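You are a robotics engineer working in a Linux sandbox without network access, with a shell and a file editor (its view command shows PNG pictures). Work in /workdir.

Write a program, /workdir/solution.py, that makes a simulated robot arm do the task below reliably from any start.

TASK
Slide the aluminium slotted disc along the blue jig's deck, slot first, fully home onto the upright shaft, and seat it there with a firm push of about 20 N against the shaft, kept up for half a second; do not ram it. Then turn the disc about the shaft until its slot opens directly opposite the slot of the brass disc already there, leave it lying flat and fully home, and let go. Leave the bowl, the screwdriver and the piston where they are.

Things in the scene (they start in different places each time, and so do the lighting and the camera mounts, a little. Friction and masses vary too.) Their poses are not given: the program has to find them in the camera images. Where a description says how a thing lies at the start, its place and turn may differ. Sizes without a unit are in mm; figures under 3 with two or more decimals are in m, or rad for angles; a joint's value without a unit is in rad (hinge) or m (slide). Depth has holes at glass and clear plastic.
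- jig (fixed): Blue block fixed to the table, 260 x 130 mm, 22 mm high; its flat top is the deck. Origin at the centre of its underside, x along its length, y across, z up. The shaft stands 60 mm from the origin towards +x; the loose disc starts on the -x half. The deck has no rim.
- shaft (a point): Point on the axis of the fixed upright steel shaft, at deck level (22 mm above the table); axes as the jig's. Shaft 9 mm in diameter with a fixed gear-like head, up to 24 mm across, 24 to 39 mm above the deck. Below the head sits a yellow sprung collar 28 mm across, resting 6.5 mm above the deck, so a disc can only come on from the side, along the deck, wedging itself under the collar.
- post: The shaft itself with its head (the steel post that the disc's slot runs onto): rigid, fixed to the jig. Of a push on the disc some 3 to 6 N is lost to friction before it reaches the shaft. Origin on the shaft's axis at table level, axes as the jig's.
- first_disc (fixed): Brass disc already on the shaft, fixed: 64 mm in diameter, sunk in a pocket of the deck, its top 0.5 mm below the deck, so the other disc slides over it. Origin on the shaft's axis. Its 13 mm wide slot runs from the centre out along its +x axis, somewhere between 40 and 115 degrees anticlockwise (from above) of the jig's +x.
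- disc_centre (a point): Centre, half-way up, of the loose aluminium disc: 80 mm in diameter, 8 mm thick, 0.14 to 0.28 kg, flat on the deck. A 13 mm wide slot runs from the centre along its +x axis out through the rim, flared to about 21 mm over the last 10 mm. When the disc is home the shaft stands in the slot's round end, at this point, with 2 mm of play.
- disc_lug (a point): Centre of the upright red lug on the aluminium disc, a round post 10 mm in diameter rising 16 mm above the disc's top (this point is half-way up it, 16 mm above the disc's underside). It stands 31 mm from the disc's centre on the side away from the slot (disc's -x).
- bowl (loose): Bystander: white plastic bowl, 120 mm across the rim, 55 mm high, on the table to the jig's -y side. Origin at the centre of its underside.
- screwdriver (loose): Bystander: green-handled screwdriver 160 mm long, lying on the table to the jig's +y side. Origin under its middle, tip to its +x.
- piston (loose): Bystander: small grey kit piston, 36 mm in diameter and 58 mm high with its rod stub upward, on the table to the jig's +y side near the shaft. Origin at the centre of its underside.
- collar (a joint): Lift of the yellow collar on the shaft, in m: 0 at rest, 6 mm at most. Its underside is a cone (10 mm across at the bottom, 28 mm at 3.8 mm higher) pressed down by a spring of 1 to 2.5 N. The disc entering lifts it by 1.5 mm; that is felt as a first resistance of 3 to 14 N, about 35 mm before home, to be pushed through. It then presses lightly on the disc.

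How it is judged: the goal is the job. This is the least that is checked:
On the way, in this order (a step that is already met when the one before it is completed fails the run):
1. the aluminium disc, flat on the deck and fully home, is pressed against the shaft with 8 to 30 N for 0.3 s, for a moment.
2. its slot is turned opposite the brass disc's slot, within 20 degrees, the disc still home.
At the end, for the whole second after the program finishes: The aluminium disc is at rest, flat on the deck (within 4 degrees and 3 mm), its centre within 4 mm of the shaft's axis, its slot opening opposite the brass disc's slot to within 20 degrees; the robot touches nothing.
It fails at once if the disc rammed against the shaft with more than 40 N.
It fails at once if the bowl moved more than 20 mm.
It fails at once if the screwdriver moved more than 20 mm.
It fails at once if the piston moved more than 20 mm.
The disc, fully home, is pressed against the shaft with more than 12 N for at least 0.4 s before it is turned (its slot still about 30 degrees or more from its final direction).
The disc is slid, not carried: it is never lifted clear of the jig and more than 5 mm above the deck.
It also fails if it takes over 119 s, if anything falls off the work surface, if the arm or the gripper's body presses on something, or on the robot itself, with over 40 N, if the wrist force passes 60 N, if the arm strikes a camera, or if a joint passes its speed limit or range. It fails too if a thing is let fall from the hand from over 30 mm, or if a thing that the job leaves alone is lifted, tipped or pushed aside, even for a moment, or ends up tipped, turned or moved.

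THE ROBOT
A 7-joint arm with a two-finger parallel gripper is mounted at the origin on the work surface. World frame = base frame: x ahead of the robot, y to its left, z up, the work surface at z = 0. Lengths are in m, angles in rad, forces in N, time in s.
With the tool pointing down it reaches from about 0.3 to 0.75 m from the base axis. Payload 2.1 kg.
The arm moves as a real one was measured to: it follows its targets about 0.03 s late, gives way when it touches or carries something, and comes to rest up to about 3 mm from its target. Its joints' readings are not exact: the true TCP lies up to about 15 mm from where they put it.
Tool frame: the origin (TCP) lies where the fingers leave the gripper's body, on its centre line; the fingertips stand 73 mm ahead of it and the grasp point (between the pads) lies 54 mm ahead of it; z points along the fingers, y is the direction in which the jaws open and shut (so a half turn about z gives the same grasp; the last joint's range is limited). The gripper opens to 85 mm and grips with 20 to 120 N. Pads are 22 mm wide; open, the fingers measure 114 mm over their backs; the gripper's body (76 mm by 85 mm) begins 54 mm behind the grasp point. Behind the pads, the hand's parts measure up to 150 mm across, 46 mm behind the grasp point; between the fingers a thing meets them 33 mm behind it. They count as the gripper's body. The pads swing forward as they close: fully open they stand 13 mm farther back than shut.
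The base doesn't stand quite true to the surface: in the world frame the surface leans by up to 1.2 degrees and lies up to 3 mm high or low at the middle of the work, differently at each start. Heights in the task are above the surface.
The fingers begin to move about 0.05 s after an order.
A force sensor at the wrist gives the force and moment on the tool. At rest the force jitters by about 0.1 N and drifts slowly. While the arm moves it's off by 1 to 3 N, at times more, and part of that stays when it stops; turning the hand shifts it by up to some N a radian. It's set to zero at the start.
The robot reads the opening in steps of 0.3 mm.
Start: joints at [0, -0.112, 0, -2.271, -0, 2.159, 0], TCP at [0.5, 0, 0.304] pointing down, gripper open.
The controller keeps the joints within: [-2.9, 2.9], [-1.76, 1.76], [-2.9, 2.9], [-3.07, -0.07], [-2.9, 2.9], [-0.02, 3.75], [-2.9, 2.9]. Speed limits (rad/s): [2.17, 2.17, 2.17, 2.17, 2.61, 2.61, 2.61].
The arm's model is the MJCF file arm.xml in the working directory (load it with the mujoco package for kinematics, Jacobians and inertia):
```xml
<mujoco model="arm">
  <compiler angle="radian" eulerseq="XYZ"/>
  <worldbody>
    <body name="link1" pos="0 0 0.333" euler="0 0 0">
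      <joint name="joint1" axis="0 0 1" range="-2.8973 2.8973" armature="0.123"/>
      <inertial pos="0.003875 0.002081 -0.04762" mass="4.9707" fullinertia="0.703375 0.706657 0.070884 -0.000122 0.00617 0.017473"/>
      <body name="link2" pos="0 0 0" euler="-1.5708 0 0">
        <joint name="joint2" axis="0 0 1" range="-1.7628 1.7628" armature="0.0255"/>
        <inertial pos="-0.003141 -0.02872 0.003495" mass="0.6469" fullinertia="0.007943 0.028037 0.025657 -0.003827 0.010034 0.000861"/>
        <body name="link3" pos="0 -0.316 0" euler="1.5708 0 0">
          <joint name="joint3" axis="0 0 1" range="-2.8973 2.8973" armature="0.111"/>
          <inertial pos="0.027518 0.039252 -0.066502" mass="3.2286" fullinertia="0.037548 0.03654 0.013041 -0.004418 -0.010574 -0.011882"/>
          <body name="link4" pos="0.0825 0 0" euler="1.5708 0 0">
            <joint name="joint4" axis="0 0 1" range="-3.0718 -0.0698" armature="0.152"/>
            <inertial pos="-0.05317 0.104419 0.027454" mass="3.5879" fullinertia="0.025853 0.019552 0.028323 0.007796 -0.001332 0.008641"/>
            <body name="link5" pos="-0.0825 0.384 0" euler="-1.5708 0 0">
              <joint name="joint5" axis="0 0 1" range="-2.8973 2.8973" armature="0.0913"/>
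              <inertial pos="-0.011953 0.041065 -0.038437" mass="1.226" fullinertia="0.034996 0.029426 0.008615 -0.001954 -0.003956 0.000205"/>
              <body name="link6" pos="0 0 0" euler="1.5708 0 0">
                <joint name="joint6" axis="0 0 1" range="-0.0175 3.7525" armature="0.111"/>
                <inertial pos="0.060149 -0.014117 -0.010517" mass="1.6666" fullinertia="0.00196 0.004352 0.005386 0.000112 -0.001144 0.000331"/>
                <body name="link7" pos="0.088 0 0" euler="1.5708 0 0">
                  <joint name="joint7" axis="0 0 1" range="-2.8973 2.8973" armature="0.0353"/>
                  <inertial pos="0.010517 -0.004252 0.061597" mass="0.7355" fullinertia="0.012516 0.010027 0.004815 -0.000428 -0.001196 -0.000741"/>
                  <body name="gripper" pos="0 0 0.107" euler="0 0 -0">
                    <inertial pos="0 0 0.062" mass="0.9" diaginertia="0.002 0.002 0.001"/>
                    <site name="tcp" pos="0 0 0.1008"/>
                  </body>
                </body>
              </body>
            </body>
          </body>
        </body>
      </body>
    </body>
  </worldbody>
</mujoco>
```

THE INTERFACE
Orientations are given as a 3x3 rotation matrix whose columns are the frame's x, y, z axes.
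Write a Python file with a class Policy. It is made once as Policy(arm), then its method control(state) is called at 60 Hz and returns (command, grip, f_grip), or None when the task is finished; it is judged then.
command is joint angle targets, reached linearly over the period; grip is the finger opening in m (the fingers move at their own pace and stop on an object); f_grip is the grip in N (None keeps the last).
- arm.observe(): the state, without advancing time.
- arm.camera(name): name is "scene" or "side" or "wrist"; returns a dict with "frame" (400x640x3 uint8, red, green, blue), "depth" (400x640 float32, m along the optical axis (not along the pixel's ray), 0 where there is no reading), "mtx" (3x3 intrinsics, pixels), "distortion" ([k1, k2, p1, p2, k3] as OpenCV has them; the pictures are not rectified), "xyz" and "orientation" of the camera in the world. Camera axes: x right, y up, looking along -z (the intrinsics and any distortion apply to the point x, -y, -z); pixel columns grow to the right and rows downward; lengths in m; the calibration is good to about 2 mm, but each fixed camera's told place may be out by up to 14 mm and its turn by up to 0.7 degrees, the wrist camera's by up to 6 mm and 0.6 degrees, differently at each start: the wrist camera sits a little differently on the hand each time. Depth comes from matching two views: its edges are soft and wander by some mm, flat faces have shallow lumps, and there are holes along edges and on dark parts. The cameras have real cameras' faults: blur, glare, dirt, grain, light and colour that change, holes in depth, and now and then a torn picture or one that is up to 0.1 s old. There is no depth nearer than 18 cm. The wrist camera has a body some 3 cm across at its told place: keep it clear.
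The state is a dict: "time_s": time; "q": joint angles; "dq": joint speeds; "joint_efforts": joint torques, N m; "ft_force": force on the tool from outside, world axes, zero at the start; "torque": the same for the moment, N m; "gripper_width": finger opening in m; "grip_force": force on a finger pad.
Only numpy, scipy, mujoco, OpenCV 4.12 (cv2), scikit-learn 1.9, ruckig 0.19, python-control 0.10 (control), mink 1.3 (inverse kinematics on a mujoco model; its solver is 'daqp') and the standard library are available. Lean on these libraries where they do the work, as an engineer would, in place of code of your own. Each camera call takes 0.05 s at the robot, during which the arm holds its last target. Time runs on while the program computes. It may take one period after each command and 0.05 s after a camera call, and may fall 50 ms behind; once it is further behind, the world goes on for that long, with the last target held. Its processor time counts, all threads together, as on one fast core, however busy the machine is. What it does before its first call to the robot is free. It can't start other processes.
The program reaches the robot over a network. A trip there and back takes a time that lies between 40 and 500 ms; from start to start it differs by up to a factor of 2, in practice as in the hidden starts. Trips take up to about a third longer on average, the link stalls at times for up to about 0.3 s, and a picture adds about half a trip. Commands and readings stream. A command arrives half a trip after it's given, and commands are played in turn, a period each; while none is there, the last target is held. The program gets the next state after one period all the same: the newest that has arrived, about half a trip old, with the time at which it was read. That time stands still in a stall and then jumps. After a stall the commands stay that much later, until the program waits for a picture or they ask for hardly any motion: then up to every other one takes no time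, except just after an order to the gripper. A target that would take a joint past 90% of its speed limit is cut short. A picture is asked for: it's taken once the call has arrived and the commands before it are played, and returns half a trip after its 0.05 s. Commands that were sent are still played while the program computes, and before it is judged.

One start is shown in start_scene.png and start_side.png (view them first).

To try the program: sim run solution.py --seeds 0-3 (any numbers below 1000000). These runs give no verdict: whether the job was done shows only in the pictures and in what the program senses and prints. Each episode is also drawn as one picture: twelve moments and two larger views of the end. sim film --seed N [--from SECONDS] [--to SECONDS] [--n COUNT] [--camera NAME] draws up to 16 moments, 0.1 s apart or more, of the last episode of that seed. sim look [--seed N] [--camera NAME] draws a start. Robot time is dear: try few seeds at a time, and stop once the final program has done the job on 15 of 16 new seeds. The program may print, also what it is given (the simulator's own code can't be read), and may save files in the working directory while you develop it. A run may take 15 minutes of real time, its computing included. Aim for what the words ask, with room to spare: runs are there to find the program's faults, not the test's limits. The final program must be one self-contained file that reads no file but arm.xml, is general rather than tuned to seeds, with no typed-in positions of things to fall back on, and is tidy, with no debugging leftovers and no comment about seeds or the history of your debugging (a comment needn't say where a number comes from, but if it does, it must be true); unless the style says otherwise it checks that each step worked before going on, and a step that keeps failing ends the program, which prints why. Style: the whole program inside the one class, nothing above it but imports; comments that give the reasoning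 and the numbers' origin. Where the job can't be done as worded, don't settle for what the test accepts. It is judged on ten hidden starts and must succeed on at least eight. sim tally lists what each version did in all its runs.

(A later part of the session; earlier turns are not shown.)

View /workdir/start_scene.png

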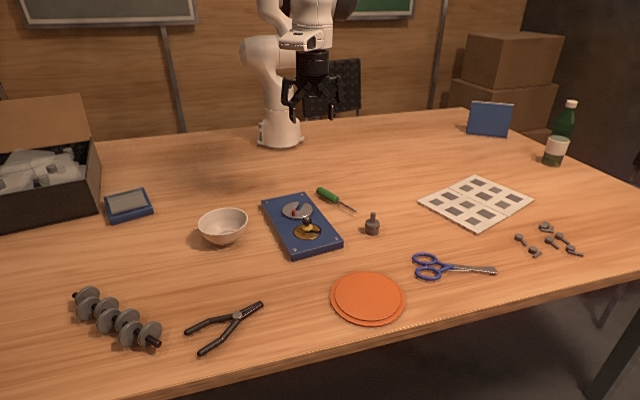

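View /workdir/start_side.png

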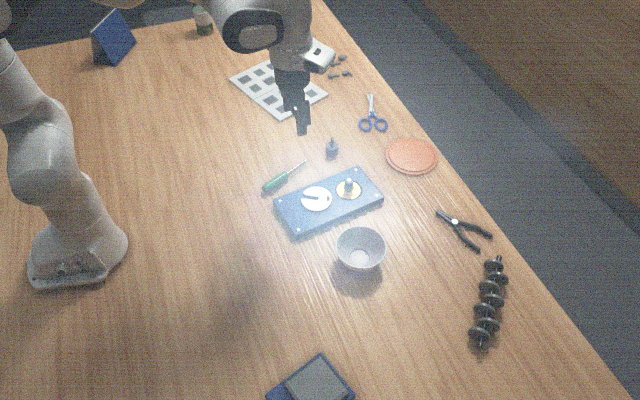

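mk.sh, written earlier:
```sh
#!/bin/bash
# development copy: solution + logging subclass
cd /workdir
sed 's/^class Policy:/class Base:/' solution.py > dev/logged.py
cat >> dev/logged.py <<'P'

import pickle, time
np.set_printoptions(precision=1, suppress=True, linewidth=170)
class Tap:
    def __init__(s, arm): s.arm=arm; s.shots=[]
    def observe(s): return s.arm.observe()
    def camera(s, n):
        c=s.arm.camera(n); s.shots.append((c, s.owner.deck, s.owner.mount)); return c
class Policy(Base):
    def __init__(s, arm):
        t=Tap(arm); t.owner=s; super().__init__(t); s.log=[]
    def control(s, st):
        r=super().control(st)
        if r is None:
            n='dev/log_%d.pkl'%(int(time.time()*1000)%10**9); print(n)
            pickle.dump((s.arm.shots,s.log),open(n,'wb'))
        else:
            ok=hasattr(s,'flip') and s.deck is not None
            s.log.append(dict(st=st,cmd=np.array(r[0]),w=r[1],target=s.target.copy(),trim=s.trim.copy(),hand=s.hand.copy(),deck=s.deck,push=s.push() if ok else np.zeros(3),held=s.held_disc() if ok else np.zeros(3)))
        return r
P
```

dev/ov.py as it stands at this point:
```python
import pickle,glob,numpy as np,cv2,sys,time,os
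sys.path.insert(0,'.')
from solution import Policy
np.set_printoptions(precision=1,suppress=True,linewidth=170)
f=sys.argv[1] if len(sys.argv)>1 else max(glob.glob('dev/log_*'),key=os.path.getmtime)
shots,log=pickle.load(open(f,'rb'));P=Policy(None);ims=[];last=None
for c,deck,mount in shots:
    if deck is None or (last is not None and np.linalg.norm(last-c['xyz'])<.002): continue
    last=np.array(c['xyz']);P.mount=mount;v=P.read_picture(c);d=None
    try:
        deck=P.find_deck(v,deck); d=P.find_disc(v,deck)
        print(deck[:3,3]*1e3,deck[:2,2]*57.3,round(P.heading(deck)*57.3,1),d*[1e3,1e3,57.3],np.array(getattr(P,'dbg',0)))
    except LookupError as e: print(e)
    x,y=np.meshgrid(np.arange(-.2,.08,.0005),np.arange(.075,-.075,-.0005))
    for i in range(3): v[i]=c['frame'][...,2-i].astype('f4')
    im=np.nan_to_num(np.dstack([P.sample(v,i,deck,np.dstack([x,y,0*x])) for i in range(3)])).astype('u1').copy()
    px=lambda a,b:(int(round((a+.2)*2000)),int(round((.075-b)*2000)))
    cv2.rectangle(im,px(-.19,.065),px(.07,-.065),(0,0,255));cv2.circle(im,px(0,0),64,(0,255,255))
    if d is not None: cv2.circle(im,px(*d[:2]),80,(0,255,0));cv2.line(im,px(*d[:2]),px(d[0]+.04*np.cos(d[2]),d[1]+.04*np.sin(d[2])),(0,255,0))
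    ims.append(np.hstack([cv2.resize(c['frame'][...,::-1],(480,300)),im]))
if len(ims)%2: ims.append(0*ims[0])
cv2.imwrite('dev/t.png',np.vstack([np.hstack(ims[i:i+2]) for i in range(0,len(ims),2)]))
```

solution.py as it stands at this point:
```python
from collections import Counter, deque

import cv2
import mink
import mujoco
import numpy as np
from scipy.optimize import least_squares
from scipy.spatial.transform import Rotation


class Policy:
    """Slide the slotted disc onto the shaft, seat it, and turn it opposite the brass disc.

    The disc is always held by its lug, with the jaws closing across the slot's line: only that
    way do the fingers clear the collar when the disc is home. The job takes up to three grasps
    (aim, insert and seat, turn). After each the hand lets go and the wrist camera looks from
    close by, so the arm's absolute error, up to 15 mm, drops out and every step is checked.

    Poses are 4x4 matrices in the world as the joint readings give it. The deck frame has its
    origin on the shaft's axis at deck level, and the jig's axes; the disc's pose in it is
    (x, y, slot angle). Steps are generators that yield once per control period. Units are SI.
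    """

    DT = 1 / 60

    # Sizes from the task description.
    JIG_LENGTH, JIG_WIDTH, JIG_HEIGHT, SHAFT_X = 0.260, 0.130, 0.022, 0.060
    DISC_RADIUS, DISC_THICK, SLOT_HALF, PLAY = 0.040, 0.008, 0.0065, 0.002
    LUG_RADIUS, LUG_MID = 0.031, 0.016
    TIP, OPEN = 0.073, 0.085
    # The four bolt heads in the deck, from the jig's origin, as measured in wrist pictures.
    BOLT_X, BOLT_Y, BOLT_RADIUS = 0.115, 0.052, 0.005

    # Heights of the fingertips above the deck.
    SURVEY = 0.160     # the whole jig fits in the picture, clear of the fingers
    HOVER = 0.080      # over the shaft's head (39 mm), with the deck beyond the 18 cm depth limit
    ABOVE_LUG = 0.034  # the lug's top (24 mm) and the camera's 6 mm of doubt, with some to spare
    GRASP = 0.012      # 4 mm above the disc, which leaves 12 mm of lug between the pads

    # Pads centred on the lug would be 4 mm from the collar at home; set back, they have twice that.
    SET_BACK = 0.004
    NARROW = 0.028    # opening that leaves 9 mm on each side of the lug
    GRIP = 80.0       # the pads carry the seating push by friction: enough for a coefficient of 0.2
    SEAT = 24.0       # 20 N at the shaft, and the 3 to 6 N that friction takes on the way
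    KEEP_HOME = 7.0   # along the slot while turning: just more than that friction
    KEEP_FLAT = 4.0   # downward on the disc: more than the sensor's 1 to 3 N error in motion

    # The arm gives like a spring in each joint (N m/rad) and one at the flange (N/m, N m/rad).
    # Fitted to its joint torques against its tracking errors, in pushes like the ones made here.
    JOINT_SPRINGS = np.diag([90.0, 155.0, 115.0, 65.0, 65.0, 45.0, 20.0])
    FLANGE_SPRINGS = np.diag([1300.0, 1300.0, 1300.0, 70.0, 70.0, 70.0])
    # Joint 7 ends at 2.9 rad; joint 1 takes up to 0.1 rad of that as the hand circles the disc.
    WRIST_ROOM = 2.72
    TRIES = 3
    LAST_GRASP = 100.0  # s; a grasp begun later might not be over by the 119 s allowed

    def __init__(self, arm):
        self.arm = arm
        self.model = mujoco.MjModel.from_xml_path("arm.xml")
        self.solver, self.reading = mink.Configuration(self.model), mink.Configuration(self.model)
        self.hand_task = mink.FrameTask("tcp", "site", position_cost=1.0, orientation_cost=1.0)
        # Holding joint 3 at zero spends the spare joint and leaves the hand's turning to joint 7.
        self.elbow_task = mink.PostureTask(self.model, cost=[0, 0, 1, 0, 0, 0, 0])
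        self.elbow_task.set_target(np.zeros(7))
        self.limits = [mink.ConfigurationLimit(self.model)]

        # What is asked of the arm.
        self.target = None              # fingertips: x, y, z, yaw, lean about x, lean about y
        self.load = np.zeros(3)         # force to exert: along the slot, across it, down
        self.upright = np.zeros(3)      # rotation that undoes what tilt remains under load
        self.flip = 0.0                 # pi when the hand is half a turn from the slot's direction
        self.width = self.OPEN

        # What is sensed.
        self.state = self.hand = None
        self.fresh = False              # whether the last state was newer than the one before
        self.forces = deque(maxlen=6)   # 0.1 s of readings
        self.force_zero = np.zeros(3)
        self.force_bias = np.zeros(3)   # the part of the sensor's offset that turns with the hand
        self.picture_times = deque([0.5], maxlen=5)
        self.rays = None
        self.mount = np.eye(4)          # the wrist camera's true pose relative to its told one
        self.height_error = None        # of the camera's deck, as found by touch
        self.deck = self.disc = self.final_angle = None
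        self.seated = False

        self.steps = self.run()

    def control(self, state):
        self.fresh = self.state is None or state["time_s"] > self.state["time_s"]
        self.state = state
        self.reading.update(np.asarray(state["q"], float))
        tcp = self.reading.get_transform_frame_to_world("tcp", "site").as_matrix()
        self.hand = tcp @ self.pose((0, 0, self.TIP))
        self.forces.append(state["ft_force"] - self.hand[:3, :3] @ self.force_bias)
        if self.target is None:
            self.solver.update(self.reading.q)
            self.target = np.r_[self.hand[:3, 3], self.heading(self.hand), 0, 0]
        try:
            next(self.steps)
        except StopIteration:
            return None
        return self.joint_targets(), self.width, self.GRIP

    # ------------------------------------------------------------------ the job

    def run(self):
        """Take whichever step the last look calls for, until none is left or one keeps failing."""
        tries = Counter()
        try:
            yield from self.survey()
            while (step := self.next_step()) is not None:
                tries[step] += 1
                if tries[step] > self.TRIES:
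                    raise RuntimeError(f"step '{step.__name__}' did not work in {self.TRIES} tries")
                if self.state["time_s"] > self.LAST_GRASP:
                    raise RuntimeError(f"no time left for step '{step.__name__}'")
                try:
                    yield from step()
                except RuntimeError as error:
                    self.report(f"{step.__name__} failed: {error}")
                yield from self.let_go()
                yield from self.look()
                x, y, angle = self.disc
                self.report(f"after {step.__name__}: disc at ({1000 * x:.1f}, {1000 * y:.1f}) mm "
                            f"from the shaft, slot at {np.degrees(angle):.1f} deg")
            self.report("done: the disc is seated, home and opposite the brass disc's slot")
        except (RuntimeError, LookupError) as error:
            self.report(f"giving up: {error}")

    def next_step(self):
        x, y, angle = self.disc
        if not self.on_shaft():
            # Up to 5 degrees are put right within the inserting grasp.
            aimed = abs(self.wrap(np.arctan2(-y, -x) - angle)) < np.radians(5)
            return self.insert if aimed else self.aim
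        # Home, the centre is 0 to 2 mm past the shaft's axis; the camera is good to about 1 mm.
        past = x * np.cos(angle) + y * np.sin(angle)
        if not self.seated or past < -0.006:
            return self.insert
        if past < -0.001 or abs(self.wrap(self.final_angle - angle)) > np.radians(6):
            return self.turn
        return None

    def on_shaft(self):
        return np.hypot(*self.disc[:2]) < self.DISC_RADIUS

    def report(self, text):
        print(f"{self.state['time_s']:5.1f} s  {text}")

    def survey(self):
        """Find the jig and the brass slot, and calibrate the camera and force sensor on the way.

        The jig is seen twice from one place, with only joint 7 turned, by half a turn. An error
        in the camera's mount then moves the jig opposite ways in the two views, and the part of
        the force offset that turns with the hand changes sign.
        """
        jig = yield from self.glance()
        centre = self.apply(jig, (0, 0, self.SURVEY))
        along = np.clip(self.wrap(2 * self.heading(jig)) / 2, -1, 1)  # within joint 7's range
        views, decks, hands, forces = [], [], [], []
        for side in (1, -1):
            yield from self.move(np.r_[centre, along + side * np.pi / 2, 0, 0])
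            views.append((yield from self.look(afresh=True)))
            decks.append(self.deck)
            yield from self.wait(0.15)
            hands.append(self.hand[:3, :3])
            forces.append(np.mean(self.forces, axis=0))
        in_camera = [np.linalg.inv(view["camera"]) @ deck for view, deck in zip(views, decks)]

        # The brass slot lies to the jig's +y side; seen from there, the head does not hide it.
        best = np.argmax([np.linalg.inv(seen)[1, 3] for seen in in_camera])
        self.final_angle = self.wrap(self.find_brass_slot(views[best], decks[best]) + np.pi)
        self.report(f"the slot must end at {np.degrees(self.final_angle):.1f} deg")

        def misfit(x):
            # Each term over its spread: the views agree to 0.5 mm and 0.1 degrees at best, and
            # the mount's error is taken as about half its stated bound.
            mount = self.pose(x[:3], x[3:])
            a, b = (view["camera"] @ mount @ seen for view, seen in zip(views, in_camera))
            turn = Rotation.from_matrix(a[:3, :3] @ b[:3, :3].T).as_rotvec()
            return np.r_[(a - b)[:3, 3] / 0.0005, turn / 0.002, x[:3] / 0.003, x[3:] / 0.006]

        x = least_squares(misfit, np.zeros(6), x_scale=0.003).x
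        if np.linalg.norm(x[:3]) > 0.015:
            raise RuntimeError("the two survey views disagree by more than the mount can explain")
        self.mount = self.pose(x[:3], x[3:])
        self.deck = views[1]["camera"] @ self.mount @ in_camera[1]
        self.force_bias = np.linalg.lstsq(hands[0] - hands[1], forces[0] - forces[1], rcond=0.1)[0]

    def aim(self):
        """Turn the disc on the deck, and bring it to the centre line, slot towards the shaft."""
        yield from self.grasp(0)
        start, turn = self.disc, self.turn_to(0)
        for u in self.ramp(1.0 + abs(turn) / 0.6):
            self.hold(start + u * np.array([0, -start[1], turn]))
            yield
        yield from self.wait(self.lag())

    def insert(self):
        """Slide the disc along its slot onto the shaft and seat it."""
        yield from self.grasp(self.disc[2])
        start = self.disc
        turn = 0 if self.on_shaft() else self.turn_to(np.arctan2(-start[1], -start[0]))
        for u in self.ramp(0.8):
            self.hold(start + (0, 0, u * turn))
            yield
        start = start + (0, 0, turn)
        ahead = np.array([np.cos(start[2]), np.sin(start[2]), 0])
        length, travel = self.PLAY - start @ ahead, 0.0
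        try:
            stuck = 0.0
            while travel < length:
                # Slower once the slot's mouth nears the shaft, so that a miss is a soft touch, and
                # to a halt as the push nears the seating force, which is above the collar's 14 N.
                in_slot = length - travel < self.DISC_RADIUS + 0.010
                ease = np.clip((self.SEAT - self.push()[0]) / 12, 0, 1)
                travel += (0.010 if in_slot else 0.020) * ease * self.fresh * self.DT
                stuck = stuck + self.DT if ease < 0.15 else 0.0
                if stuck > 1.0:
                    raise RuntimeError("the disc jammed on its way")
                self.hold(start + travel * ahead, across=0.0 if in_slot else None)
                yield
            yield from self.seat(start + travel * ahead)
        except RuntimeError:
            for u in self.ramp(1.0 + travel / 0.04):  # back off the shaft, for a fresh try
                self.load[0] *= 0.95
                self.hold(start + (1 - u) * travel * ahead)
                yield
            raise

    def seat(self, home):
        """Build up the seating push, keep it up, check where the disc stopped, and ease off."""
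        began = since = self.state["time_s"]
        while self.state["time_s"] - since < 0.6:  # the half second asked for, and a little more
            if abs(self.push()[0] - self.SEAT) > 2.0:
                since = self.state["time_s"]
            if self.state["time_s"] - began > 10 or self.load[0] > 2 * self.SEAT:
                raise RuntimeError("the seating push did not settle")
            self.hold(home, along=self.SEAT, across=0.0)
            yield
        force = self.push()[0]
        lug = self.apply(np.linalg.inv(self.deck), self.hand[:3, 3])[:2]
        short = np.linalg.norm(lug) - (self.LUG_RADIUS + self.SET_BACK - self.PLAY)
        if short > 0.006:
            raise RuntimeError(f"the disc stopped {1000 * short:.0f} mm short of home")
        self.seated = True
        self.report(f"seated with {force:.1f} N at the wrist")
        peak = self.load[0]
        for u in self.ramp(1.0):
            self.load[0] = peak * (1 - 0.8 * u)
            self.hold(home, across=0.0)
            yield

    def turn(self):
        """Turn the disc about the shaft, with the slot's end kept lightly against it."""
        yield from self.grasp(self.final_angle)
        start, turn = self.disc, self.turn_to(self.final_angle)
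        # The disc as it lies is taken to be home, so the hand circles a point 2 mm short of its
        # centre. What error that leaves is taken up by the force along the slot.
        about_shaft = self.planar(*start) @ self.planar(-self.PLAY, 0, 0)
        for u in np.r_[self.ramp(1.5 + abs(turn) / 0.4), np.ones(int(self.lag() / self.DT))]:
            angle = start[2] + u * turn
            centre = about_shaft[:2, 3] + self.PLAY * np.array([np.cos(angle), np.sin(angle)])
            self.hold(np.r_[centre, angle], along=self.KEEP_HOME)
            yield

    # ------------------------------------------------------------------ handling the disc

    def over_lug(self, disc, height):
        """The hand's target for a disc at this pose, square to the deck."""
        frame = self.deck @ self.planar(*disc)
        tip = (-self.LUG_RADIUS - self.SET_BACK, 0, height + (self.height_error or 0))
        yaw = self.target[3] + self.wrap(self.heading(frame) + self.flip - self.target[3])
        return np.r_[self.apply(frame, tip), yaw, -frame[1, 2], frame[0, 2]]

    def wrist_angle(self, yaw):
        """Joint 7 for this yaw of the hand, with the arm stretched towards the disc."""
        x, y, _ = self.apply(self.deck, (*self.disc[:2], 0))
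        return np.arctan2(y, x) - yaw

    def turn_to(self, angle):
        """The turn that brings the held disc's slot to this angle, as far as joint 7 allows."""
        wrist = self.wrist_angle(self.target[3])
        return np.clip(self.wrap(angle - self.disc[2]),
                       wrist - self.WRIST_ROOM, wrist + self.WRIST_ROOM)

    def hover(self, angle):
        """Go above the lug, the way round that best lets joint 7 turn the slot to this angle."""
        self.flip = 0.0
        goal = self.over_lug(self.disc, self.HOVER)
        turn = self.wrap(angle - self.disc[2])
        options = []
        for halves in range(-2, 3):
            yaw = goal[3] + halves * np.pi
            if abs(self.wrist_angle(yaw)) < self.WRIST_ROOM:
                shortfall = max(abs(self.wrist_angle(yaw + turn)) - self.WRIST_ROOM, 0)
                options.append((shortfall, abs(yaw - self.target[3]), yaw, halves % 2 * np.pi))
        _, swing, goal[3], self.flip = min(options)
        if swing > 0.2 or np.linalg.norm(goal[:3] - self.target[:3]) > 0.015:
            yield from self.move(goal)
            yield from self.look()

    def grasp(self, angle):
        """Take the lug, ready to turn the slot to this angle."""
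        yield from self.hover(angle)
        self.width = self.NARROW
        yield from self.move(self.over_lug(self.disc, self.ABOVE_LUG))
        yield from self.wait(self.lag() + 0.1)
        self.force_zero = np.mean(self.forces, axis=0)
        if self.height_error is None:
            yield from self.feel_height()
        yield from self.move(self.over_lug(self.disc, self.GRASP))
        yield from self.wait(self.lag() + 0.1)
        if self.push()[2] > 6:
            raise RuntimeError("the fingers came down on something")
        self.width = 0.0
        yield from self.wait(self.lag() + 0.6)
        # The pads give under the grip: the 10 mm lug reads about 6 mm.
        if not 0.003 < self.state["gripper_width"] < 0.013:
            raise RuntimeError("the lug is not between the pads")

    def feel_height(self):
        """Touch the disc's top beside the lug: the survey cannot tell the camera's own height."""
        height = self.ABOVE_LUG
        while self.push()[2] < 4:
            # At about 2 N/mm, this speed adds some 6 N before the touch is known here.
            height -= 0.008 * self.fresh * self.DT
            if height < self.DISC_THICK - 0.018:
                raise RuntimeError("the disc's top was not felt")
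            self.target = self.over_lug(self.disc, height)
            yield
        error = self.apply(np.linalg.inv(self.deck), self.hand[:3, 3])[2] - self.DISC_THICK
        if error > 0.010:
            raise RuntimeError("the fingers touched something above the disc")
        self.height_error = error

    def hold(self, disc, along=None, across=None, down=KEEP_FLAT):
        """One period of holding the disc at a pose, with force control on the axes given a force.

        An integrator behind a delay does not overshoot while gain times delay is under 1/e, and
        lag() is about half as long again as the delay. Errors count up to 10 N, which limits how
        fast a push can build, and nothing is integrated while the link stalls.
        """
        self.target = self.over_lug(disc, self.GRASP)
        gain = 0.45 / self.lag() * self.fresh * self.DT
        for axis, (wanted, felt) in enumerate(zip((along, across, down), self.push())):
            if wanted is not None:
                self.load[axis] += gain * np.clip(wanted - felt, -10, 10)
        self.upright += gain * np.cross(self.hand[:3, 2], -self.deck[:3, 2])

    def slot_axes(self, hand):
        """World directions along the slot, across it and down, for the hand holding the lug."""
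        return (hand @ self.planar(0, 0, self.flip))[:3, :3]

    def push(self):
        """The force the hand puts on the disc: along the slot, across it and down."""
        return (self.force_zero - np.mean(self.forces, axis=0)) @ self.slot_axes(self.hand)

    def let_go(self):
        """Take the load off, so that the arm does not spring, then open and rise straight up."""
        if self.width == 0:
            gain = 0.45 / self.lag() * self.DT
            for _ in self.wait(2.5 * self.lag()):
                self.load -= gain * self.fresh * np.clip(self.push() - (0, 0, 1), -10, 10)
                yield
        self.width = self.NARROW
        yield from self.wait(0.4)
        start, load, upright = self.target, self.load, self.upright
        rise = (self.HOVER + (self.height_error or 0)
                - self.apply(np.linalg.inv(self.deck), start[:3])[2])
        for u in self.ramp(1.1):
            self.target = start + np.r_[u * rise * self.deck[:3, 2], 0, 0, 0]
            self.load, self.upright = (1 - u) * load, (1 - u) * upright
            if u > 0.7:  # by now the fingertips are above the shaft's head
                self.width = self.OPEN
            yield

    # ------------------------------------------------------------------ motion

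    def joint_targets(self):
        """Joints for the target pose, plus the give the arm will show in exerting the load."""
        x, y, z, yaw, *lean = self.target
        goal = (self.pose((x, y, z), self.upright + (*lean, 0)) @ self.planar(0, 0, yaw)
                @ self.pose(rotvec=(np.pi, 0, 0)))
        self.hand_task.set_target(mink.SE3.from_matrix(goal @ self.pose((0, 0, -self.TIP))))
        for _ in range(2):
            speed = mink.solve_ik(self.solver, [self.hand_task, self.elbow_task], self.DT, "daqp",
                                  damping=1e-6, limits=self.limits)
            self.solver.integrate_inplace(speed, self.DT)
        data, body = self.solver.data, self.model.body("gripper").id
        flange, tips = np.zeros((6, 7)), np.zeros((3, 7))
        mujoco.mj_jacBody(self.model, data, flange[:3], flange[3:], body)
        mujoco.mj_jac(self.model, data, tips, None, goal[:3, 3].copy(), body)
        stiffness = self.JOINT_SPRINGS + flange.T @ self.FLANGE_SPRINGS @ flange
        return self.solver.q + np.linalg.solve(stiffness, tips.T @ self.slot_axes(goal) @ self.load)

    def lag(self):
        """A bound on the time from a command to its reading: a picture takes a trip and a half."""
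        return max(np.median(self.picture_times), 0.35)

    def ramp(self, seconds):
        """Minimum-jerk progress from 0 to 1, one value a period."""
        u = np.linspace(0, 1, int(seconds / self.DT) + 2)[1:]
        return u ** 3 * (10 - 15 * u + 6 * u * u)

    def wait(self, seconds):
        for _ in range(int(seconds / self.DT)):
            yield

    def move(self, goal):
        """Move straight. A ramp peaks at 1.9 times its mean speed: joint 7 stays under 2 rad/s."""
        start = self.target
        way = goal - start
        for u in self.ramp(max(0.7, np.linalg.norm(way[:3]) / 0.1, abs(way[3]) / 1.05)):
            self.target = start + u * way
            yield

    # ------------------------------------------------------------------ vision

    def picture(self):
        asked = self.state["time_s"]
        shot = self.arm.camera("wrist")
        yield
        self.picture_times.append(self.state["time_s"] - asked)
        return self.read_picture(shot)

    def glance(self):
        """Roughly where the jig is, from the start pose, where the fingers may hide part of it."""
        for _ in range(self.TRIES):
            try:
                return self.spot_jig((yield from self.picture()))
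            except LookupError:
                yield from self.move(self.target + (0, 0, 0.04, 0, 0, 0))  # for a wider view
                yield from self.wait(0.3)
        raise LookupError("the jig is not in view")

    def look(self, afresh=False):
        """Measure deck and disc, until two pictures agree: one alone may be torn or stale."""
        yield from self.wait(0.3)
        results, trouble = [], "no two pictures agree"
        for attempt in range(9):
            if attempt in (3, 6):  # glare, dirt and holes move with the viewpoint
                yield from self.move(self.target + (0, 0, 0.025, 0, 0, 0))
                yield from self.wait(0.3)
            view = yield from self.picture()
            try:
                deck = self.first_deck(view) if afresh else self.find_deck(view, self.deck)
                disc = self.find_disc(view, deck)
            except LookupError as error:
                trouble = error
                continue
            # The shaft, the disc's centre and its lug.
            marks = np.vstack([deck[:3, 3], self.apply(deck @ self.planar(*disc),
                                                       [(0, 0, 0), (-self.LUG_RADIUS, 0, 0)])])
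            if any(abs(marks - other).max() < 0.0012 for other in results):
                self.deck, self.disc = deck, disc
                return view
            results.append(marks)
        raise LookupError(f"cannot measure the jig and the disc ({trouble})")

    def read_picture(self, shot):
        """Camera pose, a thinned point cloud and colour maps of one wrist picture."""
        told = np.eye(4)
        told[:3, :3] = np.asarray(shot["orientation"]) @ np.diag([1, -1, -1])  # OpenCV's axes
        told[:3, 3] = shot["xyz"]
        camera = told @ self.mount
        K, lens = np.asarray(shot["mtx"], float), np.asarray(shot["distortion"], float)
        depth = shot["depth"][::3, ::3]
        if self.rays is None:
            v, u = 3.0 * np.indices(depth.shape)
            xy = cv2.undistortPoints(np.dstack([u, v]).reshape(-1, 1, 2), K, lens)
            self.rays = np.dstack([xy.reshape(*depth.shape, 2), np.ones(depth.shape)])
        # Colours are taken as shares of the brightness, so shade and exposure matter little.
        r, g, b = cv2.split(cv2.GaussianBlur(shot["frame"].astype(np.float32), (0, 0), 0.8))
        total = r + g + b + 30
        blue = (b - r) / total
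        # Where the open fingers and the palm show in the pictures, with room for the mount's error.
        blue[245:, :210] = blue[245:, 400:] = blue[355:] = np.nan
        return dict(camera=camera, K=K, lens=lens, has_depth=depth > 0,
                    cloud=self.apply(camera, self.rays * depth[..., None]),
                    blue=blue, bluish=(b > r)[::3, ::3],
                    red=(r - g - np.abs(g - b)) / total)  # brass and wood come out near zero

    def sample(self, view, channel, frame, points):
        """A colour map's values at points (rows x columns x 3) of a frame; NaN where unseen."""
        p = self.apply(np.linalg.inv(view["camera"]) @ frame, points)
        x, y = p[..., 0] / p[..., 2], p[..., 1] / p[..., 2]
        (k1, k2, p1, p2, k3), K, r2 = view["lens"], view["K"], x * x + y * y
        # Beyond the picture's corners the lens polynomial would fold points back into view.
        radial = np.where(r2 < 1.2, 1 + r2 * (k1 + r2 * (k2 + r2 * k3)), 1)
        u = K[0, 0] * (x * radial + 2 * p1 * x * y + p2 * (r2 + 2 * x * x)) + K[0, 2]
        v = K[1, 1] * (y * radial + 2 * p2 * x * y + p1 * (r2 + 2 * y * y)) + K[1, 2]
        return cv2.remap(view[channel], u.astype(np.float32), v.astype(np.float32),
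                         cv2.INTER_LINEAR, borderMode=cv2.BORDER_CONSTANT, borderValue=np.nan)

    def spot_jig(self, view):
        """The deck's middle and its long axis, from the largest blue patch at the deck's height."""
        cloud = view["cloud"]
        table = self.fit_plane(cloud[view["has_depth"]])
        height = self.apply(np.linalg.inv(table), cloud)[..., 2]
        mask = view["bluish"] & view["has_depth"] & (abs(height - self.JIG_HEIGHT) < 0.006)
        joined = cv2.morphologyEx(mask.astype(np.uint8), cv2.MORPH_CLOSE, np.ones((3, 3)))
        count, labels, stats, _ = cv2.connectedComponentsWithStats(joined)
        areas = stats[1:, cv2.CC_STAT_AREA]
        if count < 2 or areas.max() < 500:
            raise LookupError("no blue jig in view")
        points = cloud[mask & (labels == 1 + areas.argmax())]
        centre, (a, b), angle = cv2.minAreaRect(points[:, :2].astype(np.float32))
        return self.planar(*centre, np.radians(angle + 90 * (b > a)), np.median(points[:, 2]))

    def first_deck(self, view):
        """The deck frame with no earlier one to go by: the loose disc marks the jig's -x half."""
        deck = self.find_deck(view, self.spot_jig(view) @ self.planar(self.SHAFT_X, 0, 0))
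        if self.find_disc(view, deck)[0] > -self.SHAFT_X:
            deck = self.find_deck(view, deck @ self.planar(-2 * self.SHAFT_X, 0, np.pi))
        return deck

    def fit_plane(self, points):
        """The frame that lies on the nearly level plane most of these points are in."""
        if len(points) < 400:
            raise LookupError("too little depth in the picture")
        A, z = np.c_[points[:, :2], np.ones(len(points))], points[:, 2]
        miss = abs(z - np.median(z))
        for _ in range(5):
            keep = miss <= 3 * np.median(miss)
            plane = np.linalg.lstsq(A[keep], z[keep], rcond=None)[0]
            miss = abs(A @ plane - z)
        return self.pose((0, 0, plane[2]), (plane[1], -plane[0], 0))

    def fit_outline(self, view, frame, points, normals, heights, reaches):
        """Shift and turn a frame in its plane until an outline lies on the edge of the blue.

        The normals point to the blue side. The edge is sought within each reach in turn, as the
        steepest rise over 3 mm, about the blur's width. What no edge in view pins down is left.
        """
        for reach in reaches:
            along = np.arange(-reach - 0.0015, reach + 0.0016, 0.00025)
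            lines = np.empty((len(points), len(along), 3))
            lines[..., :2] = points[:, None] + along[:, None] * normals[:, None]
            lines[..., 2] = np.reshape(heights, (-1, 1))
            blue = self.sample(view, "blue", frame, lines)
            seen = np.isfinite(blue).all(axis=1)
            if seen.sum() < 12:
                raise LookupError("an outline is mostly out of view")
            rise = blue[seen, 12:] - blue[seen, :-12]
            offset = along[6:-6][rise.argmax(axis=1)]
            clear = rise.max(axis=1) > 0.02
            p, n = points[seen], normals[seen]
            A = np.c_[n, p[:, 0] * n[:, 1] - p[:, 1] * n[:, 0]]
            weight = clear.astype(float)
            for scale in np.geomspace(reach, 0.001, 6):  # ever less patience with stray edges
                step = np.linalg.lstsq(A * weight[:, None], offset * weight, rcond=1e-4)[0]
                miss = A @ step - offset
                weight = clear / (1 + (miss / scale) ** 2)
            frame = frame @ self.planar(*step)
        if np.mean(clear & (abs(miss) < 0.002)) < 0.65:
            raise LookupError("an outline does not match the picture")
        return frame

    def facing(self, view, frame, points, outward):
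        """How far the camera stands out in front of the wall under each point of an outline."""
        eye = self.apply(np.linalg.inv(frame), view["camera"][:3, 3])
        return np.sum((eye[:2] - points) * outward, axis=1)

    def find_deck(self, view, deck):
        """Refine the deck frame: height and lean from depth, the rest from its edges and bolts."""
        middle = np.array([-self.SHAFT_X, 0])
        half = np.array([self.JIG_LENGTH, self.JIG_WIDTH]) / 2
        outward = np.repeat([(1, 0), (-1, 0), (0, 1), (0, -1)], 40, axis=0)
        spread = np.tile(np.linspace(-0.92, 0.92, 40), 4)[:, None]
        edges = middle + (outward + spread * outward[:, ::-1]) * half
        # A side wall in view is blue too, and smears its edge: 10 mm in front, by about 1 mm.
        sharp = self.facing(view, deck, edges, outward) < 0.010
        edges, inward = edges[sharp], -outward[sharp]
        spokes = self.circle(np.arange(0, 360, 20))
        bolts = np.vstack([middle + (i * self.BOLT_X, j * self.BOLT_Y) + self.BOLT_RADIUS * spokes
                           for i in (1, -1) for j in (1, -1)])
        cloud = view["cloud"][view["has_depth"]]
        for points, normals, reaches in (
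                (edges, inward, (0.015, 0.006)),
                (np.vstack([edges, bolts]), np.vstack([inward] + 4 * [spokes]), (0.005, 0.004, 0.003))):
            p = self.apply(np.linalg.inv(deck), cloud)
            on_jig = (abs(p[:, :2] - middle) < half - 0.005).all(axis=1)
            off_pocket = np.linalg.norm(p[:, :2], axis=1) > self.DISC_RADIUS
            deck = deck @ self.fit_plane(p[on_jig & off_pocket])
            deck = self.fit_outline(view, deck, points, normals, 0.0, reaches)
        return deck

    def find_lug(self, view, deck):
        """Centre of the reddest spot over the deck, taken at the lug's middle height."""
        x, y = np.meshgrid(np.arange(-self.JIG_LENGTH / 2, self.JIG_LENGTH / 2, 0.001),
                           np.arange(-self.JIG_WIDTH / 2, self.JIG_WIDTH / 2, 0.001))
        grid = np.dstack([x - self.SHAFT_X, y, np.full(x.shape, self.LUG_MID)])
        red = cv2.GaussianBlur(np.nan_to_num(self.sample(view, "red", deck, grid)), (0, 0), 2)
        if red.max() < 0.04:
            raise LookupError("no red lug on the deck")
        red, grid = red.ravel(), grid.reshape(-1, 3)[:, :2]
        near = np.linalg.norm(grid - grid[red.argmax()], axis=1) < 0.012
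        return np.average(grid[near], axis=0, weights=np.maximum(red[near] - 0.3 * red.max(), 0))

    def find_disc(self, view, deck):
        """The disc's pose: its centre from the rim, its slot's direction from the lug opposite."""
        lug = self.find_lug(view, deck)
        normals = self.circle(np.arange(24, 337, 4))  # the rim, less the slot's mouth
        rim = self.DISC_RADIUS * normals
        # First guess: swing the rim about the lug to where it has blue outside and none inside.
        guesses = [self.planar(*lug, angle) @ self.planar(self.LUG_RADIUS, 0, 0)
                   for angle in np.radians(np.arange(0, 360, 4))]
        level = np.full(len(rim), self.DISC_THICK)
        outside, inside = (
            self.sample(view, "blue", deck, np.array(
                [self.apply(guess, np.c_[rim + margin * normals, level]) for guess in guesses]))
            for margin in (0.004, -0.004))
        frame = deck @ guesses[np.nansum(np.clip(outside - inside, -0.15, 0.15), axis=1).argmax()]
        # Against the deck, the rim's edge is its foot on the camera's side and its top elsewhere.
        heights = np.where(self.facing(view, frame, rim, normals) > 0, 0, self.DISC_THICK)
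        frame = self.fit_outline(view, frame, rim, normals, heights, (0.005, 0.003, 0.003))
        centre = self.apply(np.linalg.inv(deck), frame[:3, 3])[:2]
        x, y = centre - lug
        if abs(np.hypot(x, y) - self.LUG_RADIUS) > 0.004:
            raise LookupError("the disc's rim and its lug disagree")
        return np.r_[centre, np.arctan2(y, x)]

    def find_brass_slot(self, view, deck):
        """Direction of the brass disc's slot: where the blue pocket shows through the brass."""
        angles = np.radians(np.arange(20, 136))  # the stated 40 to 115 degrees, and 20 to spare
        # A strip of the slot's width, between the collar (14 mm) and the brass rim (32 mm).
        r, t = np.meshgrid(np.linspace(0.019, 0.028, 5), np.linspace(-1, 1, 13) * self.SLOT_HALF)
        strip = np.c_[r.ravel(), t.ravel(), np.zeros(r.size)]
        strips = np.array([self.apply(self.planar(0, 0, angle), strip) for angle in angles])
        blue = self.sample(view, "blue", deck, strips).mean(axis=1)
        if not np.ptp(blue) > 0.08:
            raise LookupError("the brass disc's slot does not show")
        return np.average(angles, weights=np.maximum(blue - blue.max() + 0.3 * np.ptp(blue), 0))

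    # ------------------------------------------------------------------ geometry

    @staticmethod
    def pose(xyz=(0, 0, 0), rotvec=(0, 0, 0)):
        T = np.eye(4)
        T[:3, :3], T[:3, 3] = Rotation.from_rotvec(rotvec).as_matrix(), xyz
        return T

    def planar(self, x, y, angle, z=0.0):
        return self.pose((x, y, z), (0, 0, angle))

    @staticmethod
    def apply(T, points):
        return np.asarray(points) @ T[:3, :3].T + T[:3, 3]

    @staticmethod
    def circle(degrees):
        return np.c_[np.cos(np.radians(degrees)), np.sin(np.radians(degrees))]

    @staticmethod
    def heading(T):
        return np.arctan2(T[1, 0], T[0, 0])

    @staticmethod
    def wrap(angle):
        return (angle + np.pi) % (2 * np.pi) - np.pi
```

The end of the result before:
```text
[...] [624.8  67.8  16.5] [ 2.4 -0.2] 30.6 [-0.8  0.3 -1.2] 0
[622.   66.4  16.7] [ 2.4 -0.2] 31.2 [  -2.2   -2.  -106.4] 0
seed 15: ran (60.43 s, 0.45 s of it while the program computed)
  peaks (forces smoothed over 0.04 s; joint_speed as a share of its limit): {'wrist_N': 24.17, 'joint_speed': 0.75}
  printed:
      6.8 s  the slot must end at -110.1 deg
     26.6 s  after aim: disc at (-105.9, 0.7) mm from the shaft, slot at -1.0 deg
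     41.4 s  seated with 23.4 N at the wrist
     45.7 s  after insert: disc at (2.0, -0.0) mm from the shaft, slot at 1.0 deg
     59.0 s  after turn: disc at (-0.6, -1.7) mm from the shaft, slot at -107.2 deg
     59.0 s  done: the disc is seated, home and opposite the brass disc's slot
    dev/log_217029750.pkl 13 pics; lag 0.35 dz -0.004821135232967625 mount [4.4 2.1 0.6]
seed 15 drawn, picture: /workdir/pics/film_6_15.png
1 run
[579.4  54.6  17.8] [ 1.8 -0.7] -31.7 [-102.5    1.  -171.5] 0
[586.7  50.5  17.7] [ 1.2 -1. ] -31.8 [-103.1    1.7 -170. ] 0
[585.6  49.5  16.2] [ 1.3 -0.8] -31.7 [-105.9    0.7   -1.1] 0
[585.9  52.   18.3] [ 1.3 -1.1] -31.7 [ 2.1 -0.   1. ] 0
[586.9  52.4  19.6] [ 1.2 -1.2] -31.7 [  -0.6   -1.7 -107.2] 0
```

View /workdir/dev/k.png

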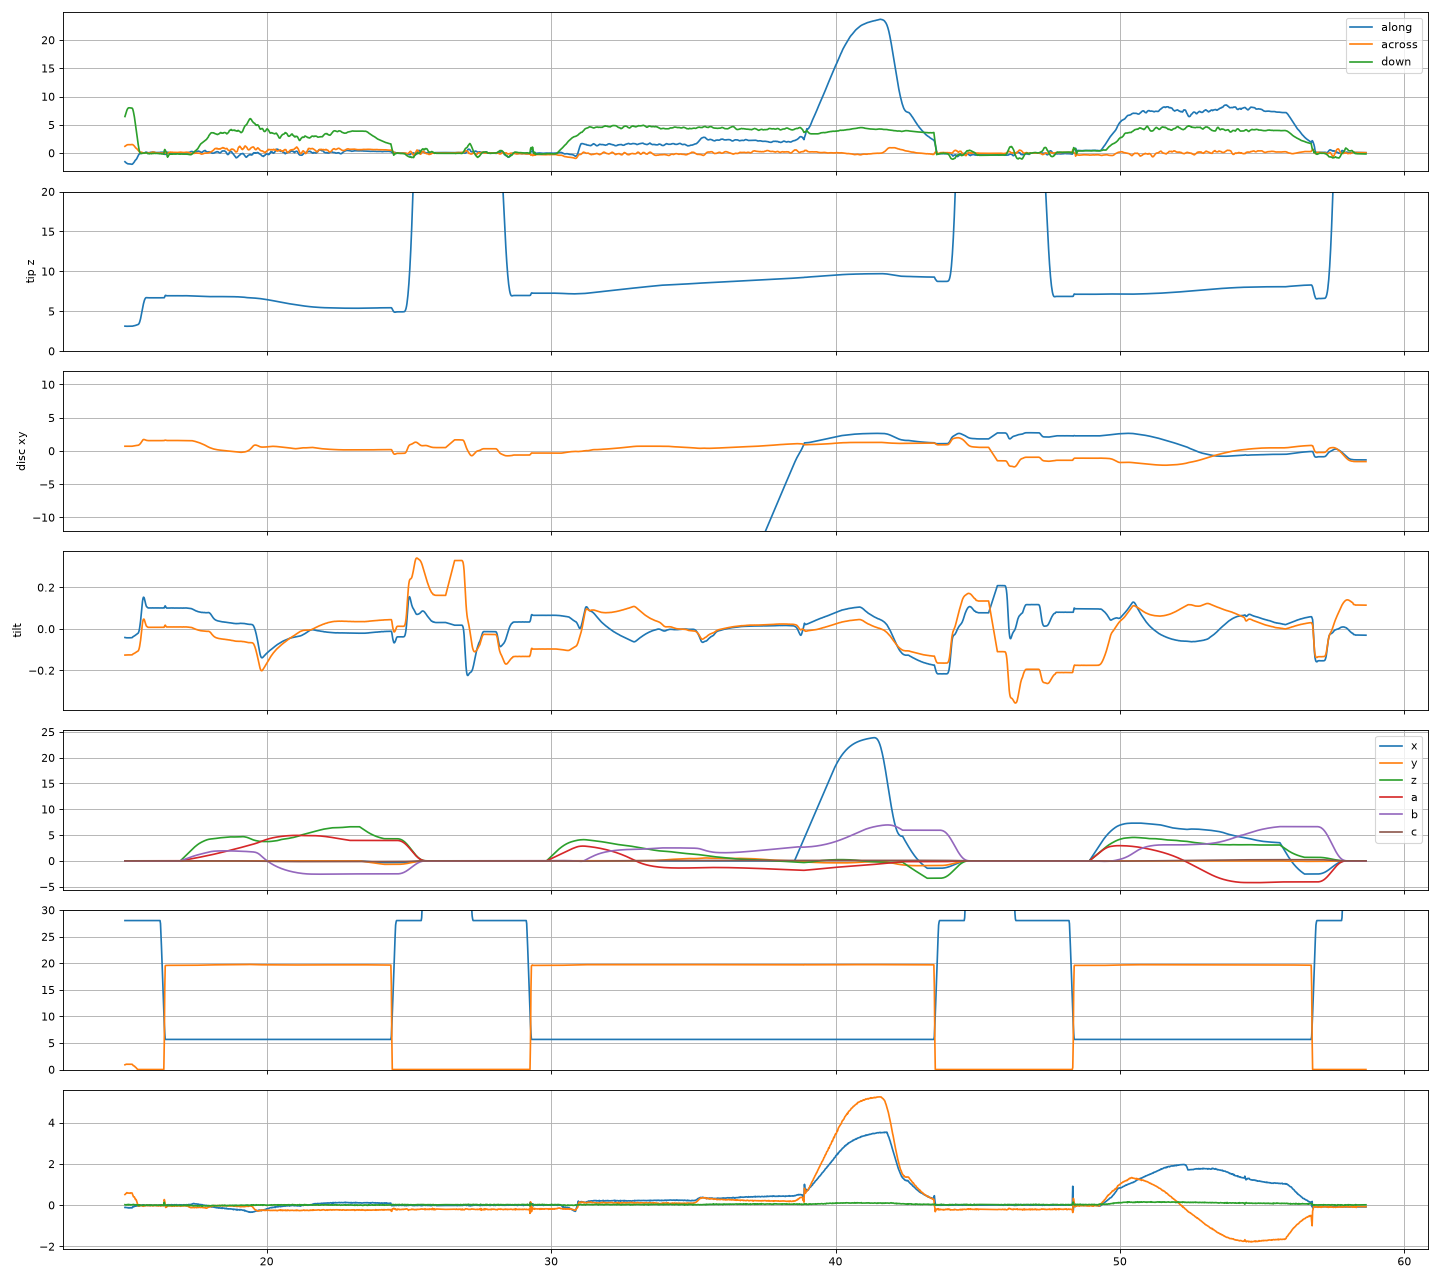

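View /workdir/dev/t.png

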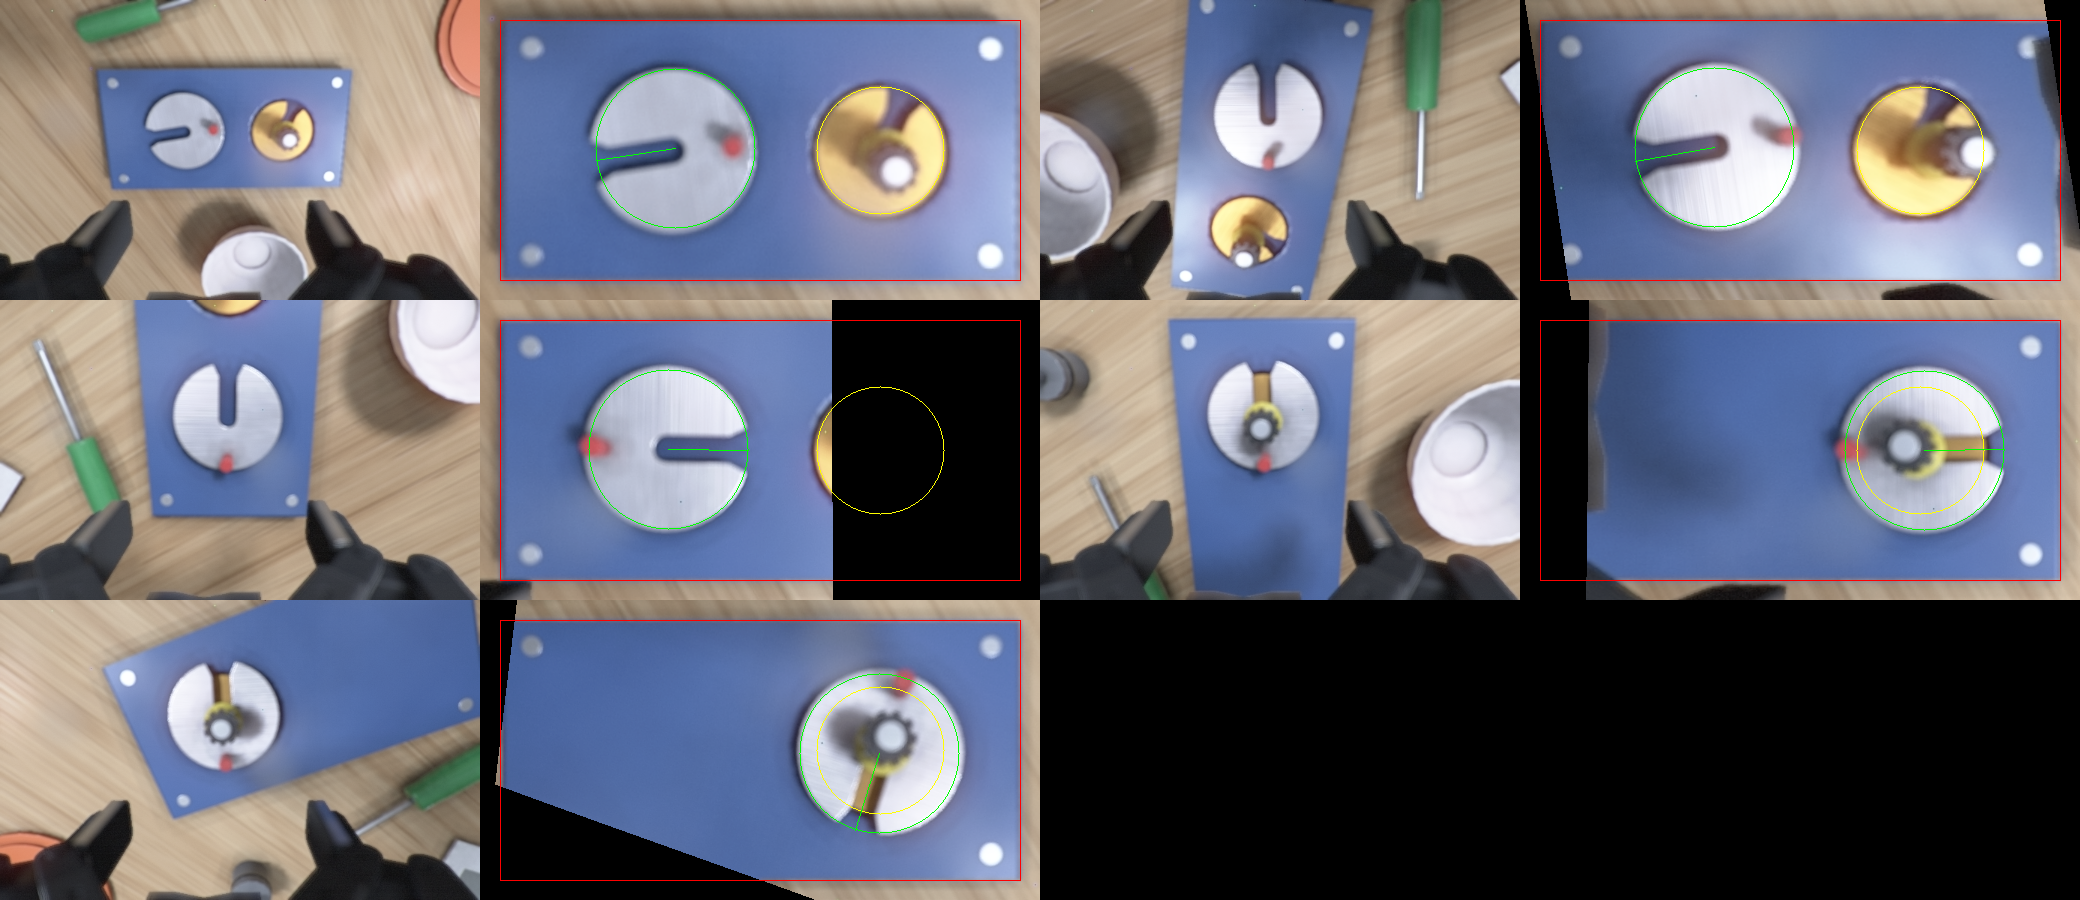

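```bash
cd /workdir && python - <<'E'
s=open('solution.py').read()
def rep(a,b):
    global s
    assert s.count(a)==1,(s.count(a),a)
    s=s.replace(a,b)
def between(a,b,new):
    global s
    i=s.index(a);j=s.index(b,i);s=s[:i]+new+s[j:]
rep("seen = np.isfinite(blue).all(axis=1)","seen = np.isfinite(blue[:, abs(along) < 0.004]).all(axis=1)")
rep("rise = blue[seen, 12:] - blue[seen, :-12]","rise = np.nan_to_num(blue[seen, 12:] - blue[seen, :-12])")
rep('''    def find_deck(self, view, deck):
        """Refine the deck frame: height and lean from depth, the rest from its edges and bolts."""
''','''    def find_deck(self, view, deck, rough=False):
        """Refine the deck frame: height and lean from depth, the rest from its edges and bolts.

        The bolts are too small to be found from a rough frame, so then the edges go first.
        """
''')
between("        for points, normals, reaches in (","            p = self.apply(np.linalg.inv(deck), cloud)",'''        both = np.vstack([edges, bolts]), np.vstack([inward] + 4 * [spokes])
        passes = [(edges, inward, (0.020, 0.008))] if rough else []
        for points, normals, reaches in passes + [(*both, (0.007, 0.004)), (*both, (0.003,))]:
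''')
rep("self.planar(self.SHAFT_X, 0, 0))\n","self.planar(self.SHAFT_X, 0, 0), rough=True)\n")
open('solution.py','w').write(s)
p='dev/mk.sh';s=open(p).read()
s=s.replace("def find_deck(s,v,d):","def find_deck(s,v,d,**k):").replace("find_deck(v,d)","find_deck(v,d,**k)");open(p,'w').write(s)
p='dev/ov.py';s=open(p).read()
s=s.replace("if deck is None or (last is not None and np.linalg.norm(last-c['xyz'])<.002): continue","if c is shots[0][0] or (last is not None and np.linalg.norm(last-c['xyz'])<.002): continue")
s=s.replace("deck=P.find_deck(v,deck);","deck=P.first_deck(v) if not mount[:3,3].any() else P.find_deck(v,deck);");open(p,'w').write(s)
E
for f in dev/log_216079155.pkl dev/log_216545063.pkl dev/log_217029750.pkl; do python dev/ov.py $f; done;  dev/mk.sh && sim run dev/logged.py --seeds 5,7,13 || sim run dev/logged.py --seeds 5-7
```

```text
[652.9 -33.3  16.9] [ 1.4 -0.5] -33.6 [-117.1   -1.    -8.6] 0
[652.1 -29.8  19.5] [ 1.  -0.9] -33.3 [-118.9   -1.4   -9.7] 0
[649.4 -36.5  18.5] [ 2.  -1.2] -33.5 [-118.3   -3.2   -8.5] 0
[651.4 -35.5  17.3] [ 1.5 -0.9] -33.5 [-116.    -2.9   -9.5] 0
[651.4 -35.8  17.4] [ 1.5 -0.8] -33.6 [-115.6    1.6    2.3] 0
[653.6 -34.6  19.9] [ 1.4 -1.1] -33.6 [1.6 0.3 3.3] 0
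[622.5  63.6  14.7] [ 2.2 -0.1] 30.7 [-126.5    6.  -111.4] 0
[622.3  72.1  16.2] [ 2.4 -0.5] 30.6 [-126.3    6.3 -106.8] 0
[618.   62.6  15.9] [ 2.4 -0. ] 30.7 [-127.1    5.5 -109.8] 0
[620.7  66.8  14.4] [ 2.4 -0.2] 30.6 [-127.2    4.4 -109.8] 0
[621.1  66.7  14.3] [ 2.4 -0.3] 30.6 [-129.5    3.1   -0.6] 0
[621.   65.9  16.6] [ 2.4 -0.2] 30.8 [ 3.5 -0.  -1.4] 0
[621.8  66.5  16.7] [ 2.4 -0.2] 31.0 [  -2.1   -2.1 -106.2] 0
[589.9  49.2  18.4] [ 0.8 -1.4] -31.8 [-102.3    2.4 -169.7] 0
[579.4  54.6  17.8] [ 1.8 -0.7] -31.7 [-102.5    1.  -171.5] 0
[586.7  50.4  17.7] [ 1.2 -1. ] -31.8 [-103.1    1.7 -170. ] 0
[585.6  49.6  16.2] [ 1.3 -0.8] -31.7 [-105.9    0.7   -1.1] 0
[585.9  52.1  18.3] [ 1.3 -1.1] -31.7 [ 2.1 -0.   1.1] 0
[586.9  52.4  19.6] [ 1.2 -1.2] -31.7 [  -0.5   -1.7 -107.1] 0
seed 5: ran (66.48 s, 0.24 s of it while the program computed)
  peaks (forces smoothed over 0.04 s; joint_speed as a share of its limit): {'wrist_N': 24.33, 'joint_speed': 0.75}
  printed:
      7.8 s  the slot must end at -134.7 deg
     27.6 s  after aim: disc at (-136.6, 1.7) mm from the shaft, slot at 1.4 deg
     44.9 s  seated with 23.2 N at the wrist
     49.7 s  after insert: disc at (1.1, 0.2) mm from the shaft, slot at 1.4 deg
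     64.9 s  after turn: disc at (-1.0, -1.1) mm from the shaft, slot at -132.6 deg
     64.9 s  done: the disc is seated, home and opposite the brass disc's slot
    dev/log_217188029.pkl 13 pics; lag 0.45 dz 0.001747163706859775 mount [-1.5  3.2  1. ]
seed 7: ran (62.58 s, 0.34 s of it while the program computed)
  peaks (forces smoothed over 0.04 s; joint_speed as a share of its limit): {'wrist_N': 23.83, 'joint_speed': 0.75}
  printed:
      8.1 s  the slot must end at -77.3 deg
     26.8 s  after aim: disc at (-119.0, -0.3) mm from the shaft, slot at -0.6 deg
     43.2 s  seated with 23.3 N at the wrist
     48.1 s  after insert: disc at (3.0, -0.2) mm from the shaft, slot at 2.7 deg
     60.9 s  after turn: disc at (0.7, -3.2) mm from the shaft, slot at -75.2 deg
     60.9 s  done: the disc is seated, home and opposite the brass disc's slot
    dev/log_217180181.pkl 13 pics; lag 0.45 dz -0.0020508043328676187 mount [1.8 0.7 0.2]
seed 13: ran (65.21 s, 0.25 s of it while the program computed)
  peaks (forces smoothed over 0.04 s; joint_speed as a share of its limit): {'wrist_N': 24.03, 'joint_speed': 0.76}
  printed:
      7.1 s  the slot must end at -137.9 deg
     25.5 s  after aim: disc at (-108.3, -0.8) mm from the shaft, slot at -0.9 deg
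     40.6 s  seated with 23.6 N at the wrist
     45.0 s  after insert: disc at (2.8, 0.1) mm from the shaft, slot at 1.7 deg
     63.6 s  after turn: disc at (-0.7, -0.6) mm from the shaft, slot at -136.4 deg
     63.6 s  done: the disc is seated, home and opposite the brass disc's slot
    dev/log_217186607.pkl 15 pics; lag 0.35 dz -0.0038110149709454297 mount [-2.5 -0.7 -0.2]
seed 5 drawn, picture: /workdir/pics/film_9_5.png
seed 7 drawn, picture: /workdir/pics/film_9_7.png
seed 13 drawn, picture: /workdir/pics/film_9_13.png
3 run
```

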